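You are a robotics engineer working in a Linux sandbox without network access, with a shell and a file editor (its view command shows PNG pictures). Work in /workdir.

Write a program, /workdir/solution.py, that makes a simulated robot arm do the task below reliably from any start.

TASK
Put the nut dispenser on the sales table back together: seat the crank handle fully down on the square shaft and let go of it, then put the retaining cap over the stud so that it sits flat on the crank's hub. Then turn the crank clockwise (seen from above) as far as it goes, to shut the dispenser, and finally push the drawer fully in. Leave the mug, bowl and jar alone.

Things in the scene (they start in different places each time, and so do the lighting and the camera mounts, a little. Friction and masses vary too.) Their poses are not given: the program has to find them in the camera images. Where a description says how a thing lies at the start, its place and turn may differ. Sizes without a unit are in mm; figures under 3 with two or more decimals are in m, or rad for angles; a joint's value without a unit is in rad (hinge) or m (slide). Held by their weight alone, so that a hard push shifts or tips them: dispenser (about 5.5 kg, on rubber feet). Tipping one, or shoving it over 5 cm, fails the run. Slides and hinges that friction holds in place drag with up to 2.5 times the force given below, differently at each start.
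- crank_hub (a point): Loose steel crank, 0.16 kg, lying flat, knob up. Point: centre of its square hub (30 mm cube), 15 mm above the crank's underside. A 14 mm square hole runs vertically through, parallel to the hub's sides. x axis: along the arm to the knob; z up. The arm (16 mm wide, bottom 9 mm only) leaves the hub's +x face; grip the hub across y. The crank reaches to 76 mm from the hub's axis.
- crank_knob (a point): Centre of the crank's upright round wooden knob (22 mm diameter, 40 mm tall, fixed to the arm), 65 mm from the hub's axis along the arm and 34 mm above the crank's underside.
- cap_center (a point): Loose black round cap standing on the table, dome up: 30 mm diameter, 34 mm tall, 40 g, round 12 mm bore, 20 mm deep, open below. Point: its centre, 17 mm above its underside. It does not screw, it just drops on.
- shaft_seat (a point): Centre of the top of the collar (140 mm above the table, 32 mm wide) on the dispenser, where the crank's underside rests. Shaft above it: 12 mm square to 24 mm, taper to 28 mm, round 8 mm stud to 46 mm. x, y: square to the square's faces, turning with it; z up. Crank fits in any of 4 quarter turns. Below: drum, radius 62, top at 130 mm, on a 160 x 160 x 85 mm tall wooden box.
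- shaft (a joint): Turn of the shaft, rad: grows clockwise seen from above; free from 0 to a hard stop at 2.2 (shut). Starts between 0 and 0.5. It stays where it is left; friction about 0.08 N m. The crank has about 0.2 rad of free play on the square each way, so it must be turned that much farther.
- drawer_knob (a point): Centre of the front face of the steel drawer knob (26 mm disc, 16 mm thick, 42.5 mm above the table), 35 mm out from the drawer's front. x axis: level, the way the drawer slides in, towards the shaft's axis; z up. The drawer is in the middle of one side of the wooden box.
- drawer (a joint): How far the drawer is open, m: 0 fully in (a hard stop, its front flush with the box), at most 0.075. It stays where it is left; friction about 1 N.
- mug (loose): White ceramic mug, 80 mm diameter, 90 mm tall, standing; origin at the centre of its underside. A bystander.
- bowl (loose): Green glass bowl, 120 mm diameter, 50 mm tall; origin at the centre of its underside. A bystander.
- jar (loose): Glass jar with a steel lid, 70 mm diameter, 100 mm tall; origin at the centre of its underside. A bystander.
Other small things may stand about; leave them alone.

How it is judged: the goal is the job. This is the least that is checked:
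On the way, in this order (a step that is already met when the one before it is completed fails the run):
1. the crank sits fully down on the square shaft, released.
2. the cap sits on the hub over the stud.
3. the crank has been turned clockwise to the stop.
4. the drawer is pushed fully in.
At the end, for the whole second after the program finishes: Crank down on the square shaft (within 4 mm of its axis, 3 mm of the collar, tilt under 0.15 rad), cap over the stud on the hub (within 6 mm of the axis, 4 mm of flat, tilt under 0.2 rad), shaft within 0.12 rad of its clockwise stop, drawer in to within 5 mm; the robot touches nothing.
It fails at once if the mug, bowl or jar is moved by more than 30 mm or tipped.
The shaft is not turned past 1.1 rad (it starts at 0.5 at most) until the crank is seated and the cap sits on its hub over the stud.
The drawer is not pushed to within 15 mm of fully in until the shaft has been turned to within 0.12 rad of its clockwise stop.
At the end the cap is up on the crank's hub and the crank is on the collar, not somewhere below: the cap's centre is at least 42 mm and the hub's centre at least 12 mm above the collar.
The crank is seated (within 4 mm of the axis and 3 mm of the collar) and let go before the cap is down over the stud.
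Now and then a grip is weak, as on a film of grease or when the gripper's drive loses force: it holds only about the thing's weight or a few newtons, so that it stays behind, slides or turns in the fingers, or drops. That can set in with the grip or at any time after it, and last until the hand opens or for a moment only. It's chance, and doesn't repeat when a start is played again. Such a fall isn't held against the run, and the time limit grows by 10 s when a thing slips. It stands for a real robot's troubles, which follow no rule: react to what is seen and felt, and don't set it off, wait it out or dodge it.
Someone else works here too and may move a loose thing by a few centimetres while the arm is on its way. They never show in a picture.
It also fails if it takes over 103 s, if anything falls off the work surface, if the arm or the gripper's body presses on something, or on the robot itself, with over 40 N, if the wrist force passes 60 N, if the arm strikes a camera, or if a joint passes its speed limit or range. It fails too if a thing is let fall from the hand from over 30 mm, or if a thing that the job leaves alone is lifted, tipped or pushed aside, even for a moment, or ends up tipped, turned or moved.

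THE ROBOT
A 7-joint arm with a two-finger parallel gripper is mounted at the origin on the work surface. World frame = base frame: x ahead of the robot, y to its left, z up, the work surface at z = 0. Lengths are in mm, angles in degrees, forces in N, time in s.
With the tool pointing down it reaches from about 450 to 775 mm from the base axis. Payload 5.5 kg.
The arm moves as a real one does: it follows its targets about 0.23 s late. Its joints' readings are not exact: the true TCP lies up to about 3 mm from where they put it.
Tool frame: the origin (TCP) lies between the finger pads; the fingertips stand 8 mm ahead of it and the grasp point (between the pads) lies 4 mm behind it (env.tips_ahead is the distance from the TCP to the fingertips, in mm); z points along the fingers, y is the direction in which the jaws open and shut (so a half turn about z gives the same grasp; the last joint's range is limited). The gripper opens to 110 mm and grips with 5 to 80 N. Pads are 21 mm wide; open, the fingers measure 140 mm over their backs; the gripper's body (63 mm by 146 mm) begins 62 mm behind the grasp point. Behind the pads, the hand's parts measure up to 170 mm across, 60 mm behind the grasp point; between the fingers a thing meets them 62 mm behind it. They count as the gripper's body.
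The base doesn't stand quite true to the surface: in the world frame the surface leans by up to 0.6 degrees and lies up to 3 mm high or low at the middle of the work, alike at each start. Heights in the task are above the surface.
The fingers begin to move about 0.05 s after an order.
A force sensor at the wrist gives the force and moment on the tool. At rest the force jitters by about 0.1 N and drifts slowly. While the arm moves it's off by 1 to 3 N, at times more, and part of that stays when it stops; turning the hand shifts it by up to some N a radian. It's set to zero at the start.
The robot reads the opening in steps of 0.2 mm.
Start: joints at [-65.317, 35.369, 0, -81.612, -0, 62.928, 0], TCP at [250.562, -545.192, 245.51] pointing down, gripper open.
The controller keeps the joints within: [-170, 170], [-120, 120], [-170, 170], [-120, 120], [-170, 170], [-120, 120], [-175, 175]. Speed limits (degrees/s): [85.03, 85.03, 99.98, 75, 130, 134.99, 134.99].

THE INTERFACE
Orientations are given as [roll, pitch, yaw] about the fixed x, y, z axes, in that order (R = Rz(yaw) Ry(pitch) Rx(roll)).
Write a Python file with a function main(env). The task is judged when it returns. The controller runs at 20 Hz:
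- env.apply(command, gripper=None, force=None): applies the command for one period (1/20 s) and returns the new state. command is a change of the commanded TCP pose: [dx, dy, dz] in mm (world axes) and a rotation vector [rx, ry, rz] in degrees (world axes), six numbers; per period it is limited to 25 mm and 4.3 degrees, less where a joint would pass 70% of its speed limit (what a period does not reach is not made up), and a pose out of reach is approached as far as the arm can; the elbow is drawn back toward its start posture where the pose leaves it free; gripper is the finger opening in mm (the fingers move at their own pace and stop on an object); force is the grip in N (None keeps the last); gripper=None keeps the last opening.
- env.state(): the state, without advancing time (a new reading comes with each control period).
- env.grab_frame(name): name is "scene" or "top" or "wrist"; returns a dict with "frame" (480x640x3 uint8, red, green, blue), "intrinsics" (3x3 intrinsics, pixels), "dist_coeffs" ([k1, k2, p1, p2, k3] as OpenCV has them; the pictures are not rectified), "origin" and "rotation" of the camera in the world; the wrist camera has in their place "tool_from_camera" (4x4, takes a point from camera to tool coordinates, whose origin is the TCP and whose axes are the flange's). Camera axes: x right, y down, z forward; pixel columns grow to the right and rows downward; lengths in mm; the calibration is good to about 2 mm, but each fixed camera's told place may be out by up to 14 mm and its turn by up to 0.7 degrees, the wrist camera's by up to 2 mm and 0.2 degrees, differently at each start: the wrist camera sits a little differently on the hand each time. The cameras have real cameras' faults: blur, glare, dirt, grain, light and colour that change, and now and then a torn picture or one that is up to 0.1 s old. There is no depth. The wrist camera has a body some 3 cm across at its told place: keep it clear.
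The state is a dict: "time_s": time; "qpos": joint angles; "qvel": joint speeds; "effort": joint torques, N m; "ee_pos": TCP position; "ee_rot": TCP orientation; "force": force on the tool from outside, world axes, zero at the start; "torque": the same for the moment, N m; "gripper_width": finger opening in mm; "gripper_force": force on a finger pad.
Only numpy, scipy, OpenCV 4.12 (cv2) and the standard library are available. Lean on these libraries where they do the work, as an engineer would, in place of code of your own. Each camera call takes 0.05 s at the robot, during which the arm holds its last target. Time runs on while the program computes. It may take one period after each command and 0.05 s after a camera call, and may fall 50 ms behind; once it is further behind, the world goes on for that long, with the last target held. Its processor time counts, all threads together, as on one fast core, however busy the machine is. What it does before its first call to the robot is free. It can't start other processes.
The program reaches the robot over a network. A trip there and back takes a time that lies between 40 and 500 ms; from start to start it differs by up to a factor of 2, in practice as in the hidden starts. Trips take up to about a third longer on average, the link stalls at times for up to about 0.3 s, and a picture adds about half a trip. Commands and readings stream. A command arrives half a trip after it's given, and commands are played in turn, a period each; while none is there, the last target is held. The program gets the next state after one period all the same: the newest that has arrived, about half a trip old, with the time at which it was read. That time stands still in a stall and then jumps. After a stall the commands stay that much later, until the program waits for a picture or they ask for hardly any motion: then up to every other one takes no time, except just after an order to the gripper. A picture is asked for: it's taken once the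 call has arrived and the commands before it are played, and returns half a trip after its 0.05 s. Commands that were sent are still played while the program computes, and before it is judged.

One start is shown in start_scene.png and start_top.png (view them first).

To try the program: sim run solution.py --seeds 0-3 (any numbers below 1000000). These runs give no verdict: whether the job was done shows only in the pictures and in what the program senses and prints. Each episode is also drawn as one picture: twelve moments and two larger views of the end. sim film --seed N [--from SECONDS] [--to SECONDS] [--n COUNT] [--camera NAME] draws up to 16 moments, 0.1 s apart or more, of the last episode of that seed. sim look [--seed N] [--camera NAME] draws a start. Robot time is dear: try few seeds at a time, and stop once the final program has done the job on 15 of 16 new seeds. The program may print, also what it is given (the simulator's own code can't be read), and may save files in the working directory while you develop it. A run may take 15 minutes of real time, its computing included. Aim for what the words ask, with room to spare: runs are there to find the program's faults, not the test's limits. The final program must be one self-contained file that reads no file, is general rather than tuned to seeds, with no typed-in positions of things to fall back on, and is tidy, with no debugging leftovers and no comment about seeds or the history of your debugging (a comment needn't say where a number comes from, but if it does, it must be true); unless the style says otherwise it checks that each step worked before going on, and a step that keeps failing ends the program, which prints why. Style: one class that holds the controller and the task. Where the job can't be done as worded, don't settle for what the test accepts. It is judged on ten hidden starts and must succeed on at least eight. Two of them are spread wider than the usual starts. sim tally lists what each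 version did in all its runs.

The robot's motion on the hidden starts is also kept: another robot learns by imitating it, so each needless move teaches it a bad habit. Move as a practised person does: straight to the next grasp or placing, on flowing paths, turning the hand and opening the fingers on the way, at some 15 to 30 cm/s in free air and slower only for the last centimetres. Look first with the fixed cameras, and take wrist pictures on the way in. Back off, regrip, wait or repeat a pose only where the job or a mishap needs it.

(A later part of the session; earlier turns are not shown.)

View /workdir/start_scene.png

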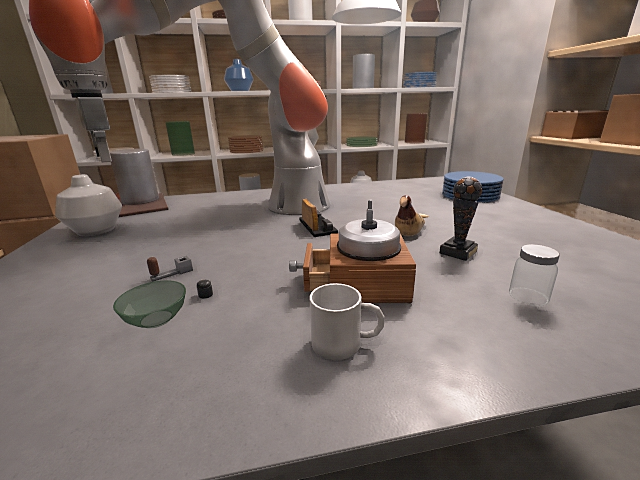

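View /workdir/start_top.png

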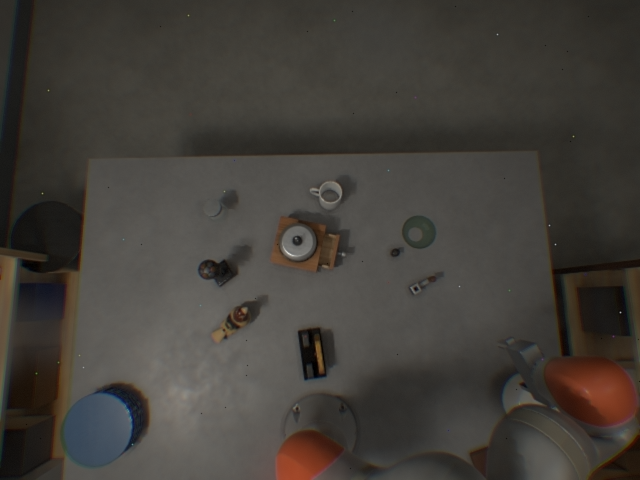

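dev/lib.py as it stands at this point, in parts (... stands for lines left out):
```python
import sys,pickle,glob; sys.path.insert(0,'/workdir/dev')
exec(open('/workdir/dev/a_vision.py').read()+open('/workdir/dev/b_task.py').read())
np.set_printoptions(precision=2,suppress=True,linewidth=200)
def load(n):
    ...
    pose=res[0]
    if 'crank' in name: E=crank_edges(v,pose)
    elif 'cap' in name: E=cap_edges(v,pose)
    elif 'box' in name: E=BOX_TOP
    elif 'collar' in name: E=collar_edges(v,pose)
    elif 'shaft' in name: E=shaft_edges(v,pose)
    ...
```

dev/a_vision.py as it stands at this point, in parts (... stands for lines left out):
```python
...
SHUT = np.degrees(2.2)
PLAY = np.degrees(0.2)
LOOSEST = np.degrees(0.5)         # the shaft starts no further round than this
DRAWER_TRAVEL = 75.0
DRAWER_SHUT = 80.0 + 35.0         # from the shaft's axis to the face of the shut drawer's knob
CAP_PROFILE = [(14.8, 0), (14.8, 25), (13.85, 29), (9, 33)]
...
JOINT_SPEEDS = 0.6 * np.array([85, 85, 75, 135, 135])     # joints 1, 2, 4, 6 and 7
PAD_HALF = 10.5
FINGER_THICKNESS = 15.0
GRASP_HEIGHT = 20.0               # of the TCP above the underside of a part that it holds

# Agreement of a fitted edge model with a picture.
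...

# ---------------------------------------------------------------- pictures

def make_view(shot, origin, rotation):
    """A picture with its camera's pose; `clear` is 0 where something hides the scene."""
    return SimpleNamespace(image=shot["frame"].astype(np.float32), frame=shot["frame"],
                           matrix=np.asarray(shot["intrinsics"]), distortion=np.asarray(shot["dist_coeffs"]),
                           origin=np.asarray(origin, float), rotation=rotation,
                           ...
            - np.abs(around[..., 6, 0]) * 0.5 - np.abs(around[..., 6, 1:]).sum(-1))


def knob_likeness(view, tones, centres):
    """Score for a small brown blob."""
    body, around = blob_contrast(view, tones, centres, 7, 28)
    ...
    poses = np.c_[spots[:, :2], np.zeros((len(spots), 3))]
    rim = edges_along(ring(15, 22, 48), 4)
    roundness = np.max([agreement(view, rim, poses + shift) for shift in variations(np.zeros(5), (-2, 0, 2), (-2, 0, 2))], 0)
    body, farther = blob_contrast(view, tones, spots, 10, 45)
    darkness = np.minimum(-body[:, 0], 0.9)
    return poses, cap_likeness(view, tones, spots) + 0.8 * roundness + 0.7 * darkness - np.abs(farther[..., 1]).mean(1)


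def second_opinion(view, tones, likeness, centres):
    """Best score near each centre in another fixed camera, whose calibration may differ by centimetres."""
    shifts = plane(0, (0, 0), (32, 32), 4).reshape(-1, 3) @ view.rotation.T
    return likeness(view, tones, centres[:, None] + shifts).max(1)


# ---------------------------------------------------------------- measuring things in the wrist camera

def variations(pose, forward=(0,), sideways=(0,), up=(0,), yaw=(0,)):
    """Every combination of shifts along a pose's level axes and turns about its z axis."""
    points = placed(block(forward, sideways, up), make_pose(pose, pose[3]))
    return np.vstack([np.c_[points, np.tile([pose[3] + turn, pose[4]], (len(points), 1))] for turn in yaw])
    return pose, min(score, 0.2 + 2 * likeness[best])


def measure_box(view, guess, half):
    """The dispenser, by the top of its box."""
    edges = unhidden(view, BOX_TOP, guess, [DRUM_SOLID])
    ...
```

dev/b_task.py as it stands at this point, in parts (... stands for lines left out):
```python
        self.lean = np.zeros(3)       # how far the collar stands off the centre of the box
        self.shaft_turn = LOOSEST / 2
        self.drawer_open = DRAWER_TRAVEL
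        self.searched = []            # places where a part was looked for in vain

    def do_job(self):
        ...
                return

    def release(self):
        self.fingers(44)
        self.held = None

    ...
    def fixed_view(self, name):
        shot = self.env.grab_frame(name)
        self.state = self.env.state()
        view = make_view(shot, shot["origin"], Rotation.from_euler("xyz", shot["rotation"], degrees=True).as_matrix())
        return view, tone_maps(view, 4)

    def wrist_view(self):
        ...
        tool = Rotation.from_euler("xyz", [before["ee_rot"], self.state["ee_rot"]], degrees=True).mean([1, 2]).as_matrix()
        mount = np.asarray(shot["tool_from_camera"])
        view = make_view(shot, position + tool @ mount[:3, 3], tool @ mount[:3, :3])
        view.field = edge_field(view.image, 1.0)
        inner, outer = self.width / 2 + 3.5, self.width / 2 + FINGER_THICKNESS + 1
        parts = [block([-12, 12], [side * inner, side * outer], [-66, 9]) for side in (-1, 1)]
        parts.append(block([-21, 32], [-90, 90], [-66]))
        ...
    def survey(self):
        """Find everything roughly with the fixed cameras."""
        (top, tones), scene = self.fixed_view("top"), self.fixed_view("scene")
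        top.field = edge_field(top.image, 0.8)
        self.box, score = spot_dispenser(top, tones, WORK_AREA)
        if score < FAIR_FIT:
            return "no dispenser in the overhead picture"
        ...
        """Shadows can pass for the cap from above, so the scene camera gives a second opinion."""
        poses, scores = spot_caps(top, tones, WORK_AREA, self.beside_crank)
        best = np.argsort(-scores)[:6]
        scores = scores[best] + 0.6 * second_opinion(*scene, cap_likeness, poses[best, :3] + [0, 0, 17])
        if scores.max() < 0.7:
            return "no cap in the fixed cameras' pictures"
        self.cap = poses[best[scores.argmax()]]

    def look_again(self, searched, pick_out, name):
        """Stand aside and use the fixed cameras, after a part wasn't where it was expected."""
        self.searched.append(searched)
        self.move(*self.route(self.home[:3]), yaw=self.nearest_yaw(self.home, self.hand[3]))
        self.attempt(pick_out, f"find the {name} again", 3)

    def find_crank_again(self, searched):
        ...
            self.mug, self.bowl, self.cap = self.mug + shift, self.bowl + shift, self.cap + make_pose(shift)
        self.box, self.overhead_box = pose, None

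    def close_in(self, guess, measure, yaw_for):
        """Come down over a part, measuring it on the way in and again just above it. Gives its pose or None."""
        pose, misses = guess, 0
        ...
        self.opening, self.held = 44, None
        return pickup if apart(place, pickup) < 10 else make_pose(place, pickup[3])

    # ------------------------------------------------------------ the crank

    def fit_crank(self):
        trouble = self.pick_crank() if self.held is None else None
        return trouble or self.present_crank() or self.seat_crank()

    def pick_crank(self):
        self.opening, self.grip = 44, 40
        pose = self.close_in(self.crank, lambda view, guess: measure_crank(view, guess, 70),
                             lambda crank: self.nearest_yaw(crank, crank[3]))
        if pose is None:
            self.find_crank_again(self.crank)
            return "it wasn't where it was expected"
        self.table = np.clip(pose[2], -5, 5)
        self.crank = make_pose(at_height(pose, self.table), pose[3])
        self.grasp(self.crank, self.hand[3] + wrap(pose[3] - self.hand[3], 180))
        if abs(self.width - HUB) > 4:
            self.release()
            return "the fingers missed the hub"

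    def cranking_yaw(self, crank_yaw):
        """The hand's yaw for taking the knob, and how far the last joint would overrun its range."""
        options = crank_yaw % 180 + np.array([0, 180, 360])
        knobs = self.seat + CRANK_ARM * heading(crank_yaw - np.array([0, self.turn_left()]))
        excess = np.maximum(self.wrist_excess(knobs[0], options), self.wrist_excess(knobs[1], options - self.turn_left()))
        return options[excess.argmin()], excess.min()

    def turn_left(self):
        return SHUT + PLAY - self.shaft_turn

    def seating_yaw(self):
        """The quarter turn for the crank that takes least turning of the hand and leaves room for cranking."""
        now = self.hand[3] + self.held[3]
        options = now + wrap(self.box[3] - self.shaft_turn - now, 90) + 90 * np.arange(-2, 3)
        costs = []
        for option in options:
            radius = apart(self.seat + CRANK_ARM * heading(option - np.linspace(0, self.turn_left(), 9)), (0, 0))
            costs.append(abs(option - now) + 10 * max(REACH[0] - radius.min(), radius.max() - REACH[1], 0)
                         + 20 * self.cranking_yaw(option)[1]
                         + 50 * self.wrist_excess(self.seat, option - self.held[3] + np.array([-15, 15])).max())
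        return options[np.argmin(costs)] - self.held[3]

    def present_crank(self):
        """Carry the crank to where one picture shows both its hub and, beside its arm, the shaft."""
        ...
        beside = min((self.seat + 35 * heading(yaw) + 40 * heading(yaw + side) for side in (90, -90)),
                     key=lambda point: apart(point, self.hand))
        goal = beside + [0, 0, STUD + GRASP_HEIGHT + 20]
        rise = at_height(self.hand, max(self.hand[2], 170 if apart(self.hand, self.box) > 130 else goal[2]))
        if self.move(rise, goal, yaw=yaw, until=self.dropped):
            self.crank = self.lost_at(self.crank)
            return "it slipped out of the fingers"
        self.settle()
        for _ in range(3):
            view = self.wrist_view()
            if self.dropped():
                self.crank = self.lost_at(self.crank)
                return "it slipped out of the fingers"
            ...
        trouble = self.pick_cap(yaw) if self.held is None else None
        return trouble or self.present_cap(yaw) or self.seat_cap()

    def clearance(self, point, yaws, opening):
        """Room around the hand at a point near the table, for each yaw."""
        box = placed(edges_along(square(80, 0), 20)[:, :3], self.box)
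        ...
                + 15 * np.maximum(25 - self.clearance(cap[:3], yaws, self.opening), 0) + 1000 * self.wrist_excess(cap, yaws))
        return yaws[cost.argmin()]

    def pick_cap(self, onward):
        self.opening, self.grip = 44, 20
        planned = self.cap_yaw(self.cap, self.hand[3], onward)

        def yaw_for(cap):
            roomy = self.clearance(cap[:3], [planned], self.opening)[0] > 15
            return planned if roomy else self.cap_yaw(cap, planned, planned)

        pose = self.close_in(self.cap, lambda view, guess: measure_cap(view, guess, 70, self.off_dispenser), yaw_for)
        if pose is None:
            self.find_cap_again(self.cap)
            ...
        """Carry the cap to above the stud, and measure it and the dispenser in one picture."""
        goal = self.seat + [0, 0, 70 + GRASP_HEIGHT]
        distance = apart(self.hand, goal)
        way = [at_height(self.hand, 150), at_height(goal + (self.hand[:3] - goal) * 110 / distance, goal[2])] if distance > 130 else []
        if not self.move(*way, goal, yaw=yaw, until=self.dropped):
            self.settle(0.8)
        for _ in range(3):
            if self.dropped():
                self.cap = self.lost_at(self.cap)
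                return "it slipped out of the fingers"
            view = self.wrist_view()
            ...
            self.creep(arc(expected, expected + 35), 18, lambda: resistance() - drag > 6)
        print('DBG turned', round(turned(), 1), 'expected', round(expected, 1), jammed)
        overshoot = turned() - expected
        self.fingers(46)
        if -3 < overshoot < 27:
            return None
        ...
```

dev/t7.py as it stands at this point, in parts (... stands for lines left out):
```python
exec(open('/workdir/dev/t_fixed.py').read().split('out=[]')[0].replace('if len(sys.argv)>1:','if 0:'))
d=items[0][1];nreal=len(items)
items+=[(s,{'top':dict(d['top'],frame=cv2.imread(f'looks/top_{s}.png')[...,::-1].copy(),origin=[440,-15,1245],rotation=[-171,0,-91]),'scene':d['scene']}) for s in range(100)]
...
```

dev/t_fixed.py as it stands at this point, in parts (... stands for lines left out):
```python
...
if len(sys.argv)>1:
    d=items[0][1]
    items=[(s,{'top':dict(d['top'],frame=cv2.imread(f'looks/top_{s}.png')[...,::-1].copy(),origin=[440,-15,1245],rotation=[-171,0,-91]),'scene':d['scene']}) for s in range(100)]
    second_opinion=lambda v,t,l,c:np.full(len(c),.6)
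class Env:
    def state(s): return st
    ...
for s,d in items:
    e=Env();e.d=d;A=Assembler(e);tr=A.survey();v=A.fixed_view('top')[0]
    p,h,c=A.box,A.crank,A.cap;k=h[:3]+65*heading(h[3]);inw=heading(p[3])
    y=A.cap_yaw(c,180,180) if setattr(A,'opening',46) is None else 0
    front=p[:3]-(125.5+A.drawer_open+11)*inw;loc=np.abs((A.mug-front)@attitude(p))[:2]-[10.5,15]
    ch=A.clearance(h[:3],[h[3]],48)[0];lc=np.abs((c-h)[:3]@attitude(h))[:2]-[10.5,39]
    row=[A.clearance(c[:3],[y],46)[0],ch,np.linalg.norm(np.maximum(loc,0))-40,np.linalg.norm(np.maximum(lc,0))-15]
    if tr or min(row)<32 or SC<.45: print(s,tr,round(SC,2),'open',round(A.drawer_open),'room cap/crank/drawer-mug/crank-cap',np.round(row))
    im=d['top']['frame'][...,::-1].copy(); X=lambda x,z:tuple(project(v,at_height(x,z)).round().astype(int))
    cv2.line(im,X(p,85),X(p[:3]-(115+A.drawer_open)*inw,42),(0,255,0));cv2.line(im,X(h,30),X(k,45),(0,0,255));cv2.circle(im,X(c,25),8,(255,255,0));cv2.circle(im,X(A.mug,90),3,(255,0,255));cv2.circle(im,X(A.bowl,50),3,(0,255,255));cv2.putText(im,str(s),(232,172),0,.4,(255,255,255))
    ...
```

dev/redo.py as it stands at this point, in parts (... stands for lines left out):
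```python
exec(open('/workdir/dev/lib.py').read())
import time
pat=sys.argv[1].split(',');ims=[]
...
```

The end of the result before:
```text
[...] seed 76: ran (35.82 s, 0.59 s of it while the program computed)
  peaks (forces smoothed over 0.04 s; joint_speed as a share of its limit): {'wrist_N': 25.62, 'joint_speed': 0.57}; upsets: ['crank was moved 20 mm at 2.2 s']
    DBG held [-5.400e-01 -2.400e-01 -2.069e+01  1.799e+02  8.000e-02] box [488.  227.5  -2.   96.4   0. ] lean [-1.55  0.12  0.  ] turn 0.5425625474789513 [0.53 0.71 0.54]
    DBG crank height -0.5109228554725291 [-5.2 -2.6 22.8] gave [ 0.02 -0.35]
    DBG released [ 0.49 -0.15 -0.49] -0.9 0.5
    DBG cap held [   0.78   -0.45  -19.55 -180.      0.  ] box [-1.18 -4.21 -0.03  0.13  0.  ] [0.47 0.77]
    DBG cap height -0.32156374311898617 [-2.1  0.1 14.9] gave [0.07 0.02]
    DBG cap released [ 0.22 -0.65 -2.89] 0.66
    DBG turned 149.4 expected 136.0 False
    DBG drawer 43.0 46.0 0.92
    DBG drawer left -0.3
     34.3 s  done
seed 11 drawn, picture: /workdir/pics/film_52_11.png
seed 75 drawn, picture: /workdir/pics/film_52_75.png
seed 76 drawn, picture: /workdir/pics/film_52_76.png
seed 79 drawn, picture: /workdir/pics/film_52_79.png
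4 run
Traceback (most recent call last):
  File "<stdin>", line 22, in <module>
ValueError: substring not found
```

```bash
cd /workdir; cat > dev/patch.py <<'E'
s=open('/workdir/dev/a_vision.py').read()
def rep(a,b):
    global s
    assert a in s,a
    s=s.replace(a,b)
a=s.index("    body, farther = blob_contrast(view, tones, spots, 10, 45)");b=s.index('# ---------------------------------------------------------------- measuring things in the wrist')
s=s[:a]+'''    body, farther = blob_contrast(view, tones, spots, 10, 45)
    darkness = np.minimum(-body[:, 0], 0.9)
    around = sample(tones[..., 0], project(view, spots[:, None] + np.vstack([ring(r, 0, 20) for r in (26, 34, 42, 50)])))
    stands_out = np.clip(np.sort(around, 1)[:, :12].mean(1) - body[:, 0], -0.3, 0.5)
    return poses, (0.5 * cap_likeness(view, tones, spots) + 0.8 * roundness + 0.7 * darkness + stands_out
                   - 0.5 * np.abs(farther[..., 1]).mean(1))


def second_opinion(view, tones, centres):
    """Best likeness to the cap near each centre in another fixed camera, which may be out by centimetres."""
    shifts = plane(0, (0, 0), (32, 32), 4).reshape(-1, 3) @ view.rotation.T
    return cap_likeness(view, tones, centres[:, None] + shifts).max(1)


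'''+s[b:]
a=s.index('def knob_likeness');b=s.index('\n\n\n',a)+3
s=s[:a]+s[b:]
rep('''    """A picture with its camera's pose; `clear` is 0 where something hides the scene."""
    return SimpleNamespace(image=shot["frame"].astype(np.float32), frame=shot["frame"],''','''    """A picture with its edges and its camera's pose; `clear` is 0 where something hides the scene."""
    image = shot["frame"].astype(np.float32)
    return SimpleNamespace(image=image, frame=shot["frame"], field=edge_field(image, blur),''')
rep("def make_view(shot, origin, rotation):","def make_view(shot, origin, rotation, blur=1.0):")
rep('''def measure_box(''','''def measure_rim(view, guess, radius, height):
    """A round vessel near a guess, by its rim."""
    rim = edges_along(ring(radius - 0.5, height, 64), 4)
    poses = match_flat(view, rim, guess, 36, 2.0, [0.0], 3)
    return max((fit_edges(view, rim, pose, [4, 4, 0, 0, 0], (6, 3)) for pose in poses), key=lambda fit: fit[1])


def measure_box(''')
rep("DRAWER_TRAVEL =","MUG = 40.0, 90.0                  # radius and height of the rim\nBOWL = 60.0, 50.0\nDRAWER_TRAVEL =")
rep("GRASP_HEIGHT =","OPEN = 44.0                       # the fingers' opening around a part\nGRASP_HEIGHT =")
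V=s

s=open('/workdir/dev/b_task.py').read()
rep("""degrees=True).as_matrix())
        return view, tone_maps""","""degrees=True).as_matrix(), 0.8)
        return view, tone_maps""")
rep("        view.field = edge_field(view.image, 1.0)\n","")
rep("        top.field = edge_field(top.image, 0.8)\n","")
rep("inner, outer = self.width / 2 + 3.5, self.width / 2 + FINGER_THICKNESS + 1","inner, outer = self.width / 2 + (-1.5 if self.held is None else 3.5), self.width / 2 + FINGER_THICKNESS + 1")
a=s.index("        scores = scores[best] + 0.6");b=s.index("    def look_again")
s=s[:a]+'''        poses, scores = poses[best], scores[best] + 0.3 * second_opinion(*scene, poses[best, :3] + [0, 0, 17])
        if scores.max() < 0.6:
            return "no cap in the fixed cameras' pictures"
        self.cap = poses[scores.argmax()]
        if np.any((scores > scores.max() - 0.25) & (apart(poses, self.cap) > 50)):
            self.doubtful.add("cap")

'''+s[b:]
rep("""        self.searched.append(searched)
""","""        self.searched.append(searched)
        self.doubtful.add(name)
""")
rep("        self.searched = []            # places","        self.doubtful = set()         # parts whose place is so unsure that they are first looked for from high up\n        self.searched = []            # places")
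a=s.index("    def clearance(self, point, yaws, opening)");b=s.index("    def pick_cap")
s=s[:a]+s[b:]
a=s.index("    def close_in");b=s.index("    # ------------------------------------------------------------ the crank")
s=s[:a]+'''    def sight_from_above(self, guess, measure):
        """Look over a wide patch of the table from above everything on it. Gives the part's pose or None."""
        for forward in (0, 60):
            goal = at_height(guess, 255) + forward * heading(self.hand[3])
            self.move(*self.route(goal), yaw=self.nearest_yaw(goal, self.hand[3]))
            self.settle(10)
            pose, score = measure(self.wrist_view(), at_height(guess, self.table), 160)
            if score > FAIR_FIT:
                return pose
        return None

    def close_in(self, name, pose, measure, yaw_for):
        """Come down over a part, measuring it on the way in and again just above it. Gives its pose or None."""
        if name in self.doubtful:
            self.doubtful.remove(name)
            pose = self.sight_from_above(pose, measure)
        misses = 0
        for look in range(6):
            if pose is None or misses == 3:
                break
            goal = at_height(pose, self.table + (75 if look and not misses else 125)) + 25 * misses * heading(self.hand[3])
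            self.move(*self.route(goal), yaw=yaw_for(pose), final_speed=0 if look else 100)
            if look:
                self.settle(6)
            view = self.wrist_view()
            found, score = measure(view, at_height(pose, self.table), 70)
            if score < FAIR_FIT:
                misses += 1
                continue
            shift, pose = apart(found, pose), found
            if look:
                self.measure_neighbours(view, pose, name)
                if not misses and shift < 25 and abs(yaw_for(pose) - self.hand[3]) < 15:
                    return pose
            misses = 0
        return None

    def measure_neighbours(self, view, part, name):
        """Bring up to date the things that may be in the way of the hand."""
        def updated(vessel, rim):
            if apart(vessel, part) > 140:
                return vessel
            pose, score = measure_rim(view, at_height(vessel, self.table), *rim)
            return pose[:3] if score > CLEAR_FIT else vessel

        self.bowl, self.mug = updated(self.bowl, BOWL), updated(self.mug, MUG)
        if name == "crank" and apart(self.cap, part) < 100:
            pose, score = measure_cap(view, at_height(self.cap, self.table), 45, lambda poses: apart(poses, part) > 28)
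            if score > CLEAR_FIT:
                self.cap = pose

    def clearance(self, point, yaws, mind_cap=False):
        """Room around the open hand at a point near the table, for each yaw."""
        box = placed(edges_along(square(80, 0), 15)[:, :3], self.box)
        front = -80 - self.drawer_open
        drawer = placed(np.vstack([block(np.linspace(-80, front, 5), np.linspace(-58, 58, 9), [0]),
                                   block([front - 18, front - 35], [-13, 0, 13], [0])]), self.box)
        tall = np.vstack([self.mug + ring(MUG[0] + 2, 0, 32), box])
        low = [self.mug + ring(MUG[0] + 26, 0, 32), self.bowl + ring(BOWL[0], 0, 48), box, drawer]
        low += [self.cap[:3] + ring(CAP_WIDTH / 2, 0)] * mind_cap

        def gap(obstacles, half):
            local = np.abs((obstacles - point[:3]) @ attitude(np.outer(yaws, [0, 0, 0, 1, 0])))[..., :2] - half
            return (np.linalg.norm(np.maximum(local, 0), axis=2) + np.minimum(local.max(2), 0)).min(1)

        return np.minimum(gap(tall, (32, 85)), gap(np.vstack(low), (PAD_HALF, OPEN / 2 + FINGER_THICKNESS)))

    def roomy_yaw(self, point, start, onward, mind_cap=False):
        """The yaw for taking a round thing: clear of its neighbours, and on the way from one yaw to the next."""
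        yaws = np.arange(-30, 390, 3.0)
        cost = (np.abs(yaws - start) + np.abs(yaws - onward) + 0.2 * np.abs(yaws - (start + onward) / 2)
                + 15 * np.maximum(25 - self.clearance(point, yaws, mind_cap), 0) + 1000 * self.wrist_excess(point, yaws))
        return yaws[cost.argmin()]

    def grasp(self, pose, yaw):
        """Go straight down on a part and close the fingers."""
        self.move(pose[:3] + [0, 0, GRASP_HEIGHT + 38], pose[:3] + [0, 0, GRASP_HEIGHT], yaw=yaw, speed=170, blend=12)
        self.settle(3)
        self.fingers(0)
        self.held = make_pose([0, 0, -GRASP_HEIGHT], 180 * round((pose[3] - yaw) / 180))

    def lift_off(self, height):
        """Points that take a held part up, first out from under the bowl's rim if it stands there."""
        here = self.hand[:3]
        overlap = BOWL[0] + 22 - apart(here, self.bowl)
        if overlap < 0 or here[2] > BOWL[1]:
            return [at_height(here, max(here[2], height))]
        aside = here + overlap * heading(bearing(here - self.bowl))
        return [aside + [0, 0, 4], aside + [0, 0, 10], at_height(aside, height)]

    def lost(self, name, pickup):
        """Note that a part has slipped out, and give the pose near which it should have landed."""
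        self.opening, self.held = OPEN, None
        if self.position[2] < 110:
            return pickup
        self.doubtful.add(name)
        return make_pose(at_height(self.position, self.table), pickup[3])

'''+s[b:]
s=s.replace("self.lost_at(self.crank)",'self.lost("crank", self.crank)').replace("self.lost_at(self.cap)",'self.lost("cap", self.cap)')
a=s.index("    def pick_crank");b=s.index("    def cranking_yaw")
s=s[:a]+'''    def pick_crank(self):
        self.opening, self.grip = OPEN, 40
        pose = self.close_in("crank", self.crank, measure_crank, lambda crank: self.nearest_yaw(crank, crank[3]))
        if pose is None:
            self.find_crank_again(self.crank)
            return "it wasn't where it was expected"
        self.table = np.clip(pose[2], -5, 5)
        self.crank = make_pose(at_height(pose, self.table), pose[3])
        if self.clearance(pose, [pose[3]], True)[0] < 4:
            self.slide_crank_clear()
            return "there was no room for the fingers, so it has been slid clear"
        self.grasp(self.crank, self.hand[3] + wrap(pose[3] - self.hand[3], 180))
        if abs(self.width - HUB) > 4:
            self.release()
            return "the fingers missed the hub"

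    def slide_crank_clear(self):
        """Take the crank by its knob and slide it to where there is room around its hub."""
        knob = self.crank[:3] + CRANK_ARM * heading(self.crank[3])
        yaw = self.roomy_yaw(knob, self.hand[3], self.hand[3], True)

        def room(shift):
            return min(self.clearance(self.crank[:3] + shift, [self.crank[3]], True)[0],
                       self.clearance(knob + shift, [yaw], True)[0] + 10, apart(knob + shift, (0, 0)) - REACH[0] + 35)

        shift = max(ring(38, 0, 24), key=lambda shift: room(shift) + 0.5 * room(shift / 2))
        self.move(knob + [0, 0, 80], knob + [0, 0, 42], yaw=yaw, speed=170, blend=12)
        self.settle(3)
        self.fingers(0)
        self.move(knob + [0, 0, 44], knob + shift + [0, 0, 44], speed=100, blend=1)
        self.settle(3)
        self.release()
        self.move(knob + shift + [0, 0, 80], speed=170, final_speed=100)
        self.crank = self.crank + make_pose(shift)

'''+s[b:]
rep("""        rise = at_height(self.hand, max(self.hand[2], 170 if apart(self.hand, self.box) > 130 else goal[2]))
        if self.move(rise, goal, yaw=yaw, until=self.dropped):""","""        if self.move(*self.lift_off(170 if apart(self.hand, self.box) > 130 else goal[2]), goal, yaw=yaw, until=self.dropped):""")
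rep("""        self.opening, self.grip = 44, 20
        planned = self.cap_yaw(self.cap, self.hand[3], onward)""","""        self.opening, self.grip = OPEN, 20
        planned = self.roomy_yaw(self.cap, self.hand[3], onward)""")
rep("self.clearance(cap[:3], [planned], self.opening)[0] > 15","self.clearance(cap, [planned])[0] > 15")
s=s.replace("self.cap_yaw(","self.roomy_yaw(")
rep("self.close_in(self.cap, lambda view, guess: measure_cap(view, guess, 70, self.off_dispenser), yaw_for)",'self.close_in("cap", self.cap, lambda *where: measure_cap(*where, self.off_dispenser), yaw_for)')
rep("way = [at_height(self.hand, 150), at_height","way = [*self.lift_off(150), at_height")
rep("self.fingers(44)","self.fingers(OPEN)");rep("self.fingers(46)","self.fingers(OPEN)")
open('/workdir/dev/b_task.py','w').write(s);open('/workdir/dev/a_vision.py','w').write(V)
s=open('/workdir/dev/t_fixed.py').read()
s=s.replace("lambda v,t,l,c:","lambda v,t,c:").replace("y=A.cap_yaw(c,180,180) if setattr(A,'opening',46) is None else 0","y=A.roomy_yaw(c,180,180)").replace(",[h[3]],48)",",[h[3]])").replace(",[y],46)",",[y])").replace("if tr or min(row)<32 or SC<.45: print(s,tr,","if tr or A.doubtful or min(row)<10 or SC<.35 or A.drawer_open<35: print(s,tr,A.doubtful,")
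open('/workdir/dev/t_fixed.py','w').write(s)
s=open('/workdir/dev/lib.py').read()
s=s.replace("    elif 'box' in name","    elif 'rim' in name: E=edges_along(ring(args[1],args[2],64),6)\n    elif 'box' in name")
open('/workdir/dev/lib.py','w').write(s)
E
export OMP_NUM_THREADS=1; python3 dev/patch.py && python3 dev/t_fixed.py && python3 dev/t_fixed.py all; python3 dev/redo.py held_crank,crank 11 7 76 90 66
```

View /workdir/pics/z.png

```text
11 None set() 0.57 open -2 room cap/crank/drawer-mug/crank-cap [ 80. 155. 190.  89.]
39 None {'cap'} 0.71 open 62 room cap/crank/drawer-mug/crank-cap [104. 121.  43. 228.]
75 None set() 0.69 open 57 room cap/crank/drawer-mug/crank-cap [ 26.   1.  28. 237.]
79 None {'cap'} 0.71 open 43 room cap/crank/drawer-mug/crank-cap [ 24.  46. 267. 170.]
39 None {'cap'} 0.72 open 59 room cap/crank/drawer-mug/crank-cap [ 99. 116.  37. 224.]
59 None set() 0.72 open 44 room cap/crank/drawer-mug/crank-cap [133.   1.  66.  78.]
75 None set() 0.68 open 56 room cap/crank/drawer-mug/crank-cap [ 27.   1.  28. 235.]
79 None {'cap'} 0.7 open 44 room cap/crank/drawer-mug/crank-cap [ 26.  49. 271. 170.]
88 None {'cap'} 0.69 open 42 room cap/crank/drawer-mug/crank-cap [ 42. 169. 235. 164.]
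11 crank 2.1 old [ -3.4  -14.68  -0.02] 0.41 new [ -3.4  -14.68  -0.02] 0.0 0.0 0.41 t 0.1
11 crank 3.3 old [ 0.96 -0.21 -2.63] 0.5 new [ 0.96 -0.21 -2.63] 0.0 0.0 0.5 t 0.09
11 held_crank 8.7 old [ 3.09  1.49 -7.79] 0.51 new [ 3.09  1.49 -7.79] 0.0 0.3 0.51 t 0.08
7 crank 2.0 old [-1.16  4.9   1.52] 0.53 new [-1.16  4.9   1.52] 0.0 0.0 0.53 t 0.09
7 crank 3.0 old [ 4.1  -3.07 -0.16] 0.6 new [ 4.1  -3.07 -0.16] 0.0 0.0 0.6 t 0.1
7 held_crank 7.6 old [ 0.67 -0.06 -3.12] 0.64 new [ 0.67 -0.06 -3.12] 0.0 -0.1 0.64 t 0.09
76 crank 2.8 old [ 20.34 -10.21   0.11] 0.52 new [ 20.34 -10.21   0.11] 0.0 0.0 0.52 t 0.09
76 crank 3.8 old [-7.67 -0.52 -1.44] 0.56 new [-7.67 -0.52 -1.44] 0.0 0.0 0.56 t 0.08
76 held_crank 8.4 old [-0.54 -0.24 -0.69] 0.53 new [-0.54 -0.24 -0.69] 0.0 0.1 0.53 t 0.1
90 crank 3.0 old [33.15  4.65  0.82] 0.56 new [33.15  4.65  0.82] 0.0 0.0 0.56 t 0.1
90 crank 4.2 old [ 3.02 -0.18 -1.06] 0.65 new [ 3.02 -0.18 -1.06] 0.0 0.0 0.65 t 0.1
90 held_crank 8.5 old [ 0.72  0.59 -2.7 ] 0.6 new [ 0.72  0.59 -2.7 ] 0.0 0.2 0.6 t 0.08
66 crank 2.7 old [ -5.59 -24.35  -0.22] 0.48 new [ -5.59 -24.35  -0.22] 0.0 0.0 0.48 t 0.08
66 crank 4.0 old [ 4.78 -2.11 -1.12] 0.56 new [ 4.78 -2.11 -1.12] 0.0 0.0 0.56 t 0.1
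66 held_crank 8.5 old [ 0.17 -1.2  -1.67] 0.57 new [ 0.17 -1.2  -1.67] 0.0 -0.2 0.57 t 0.08
```

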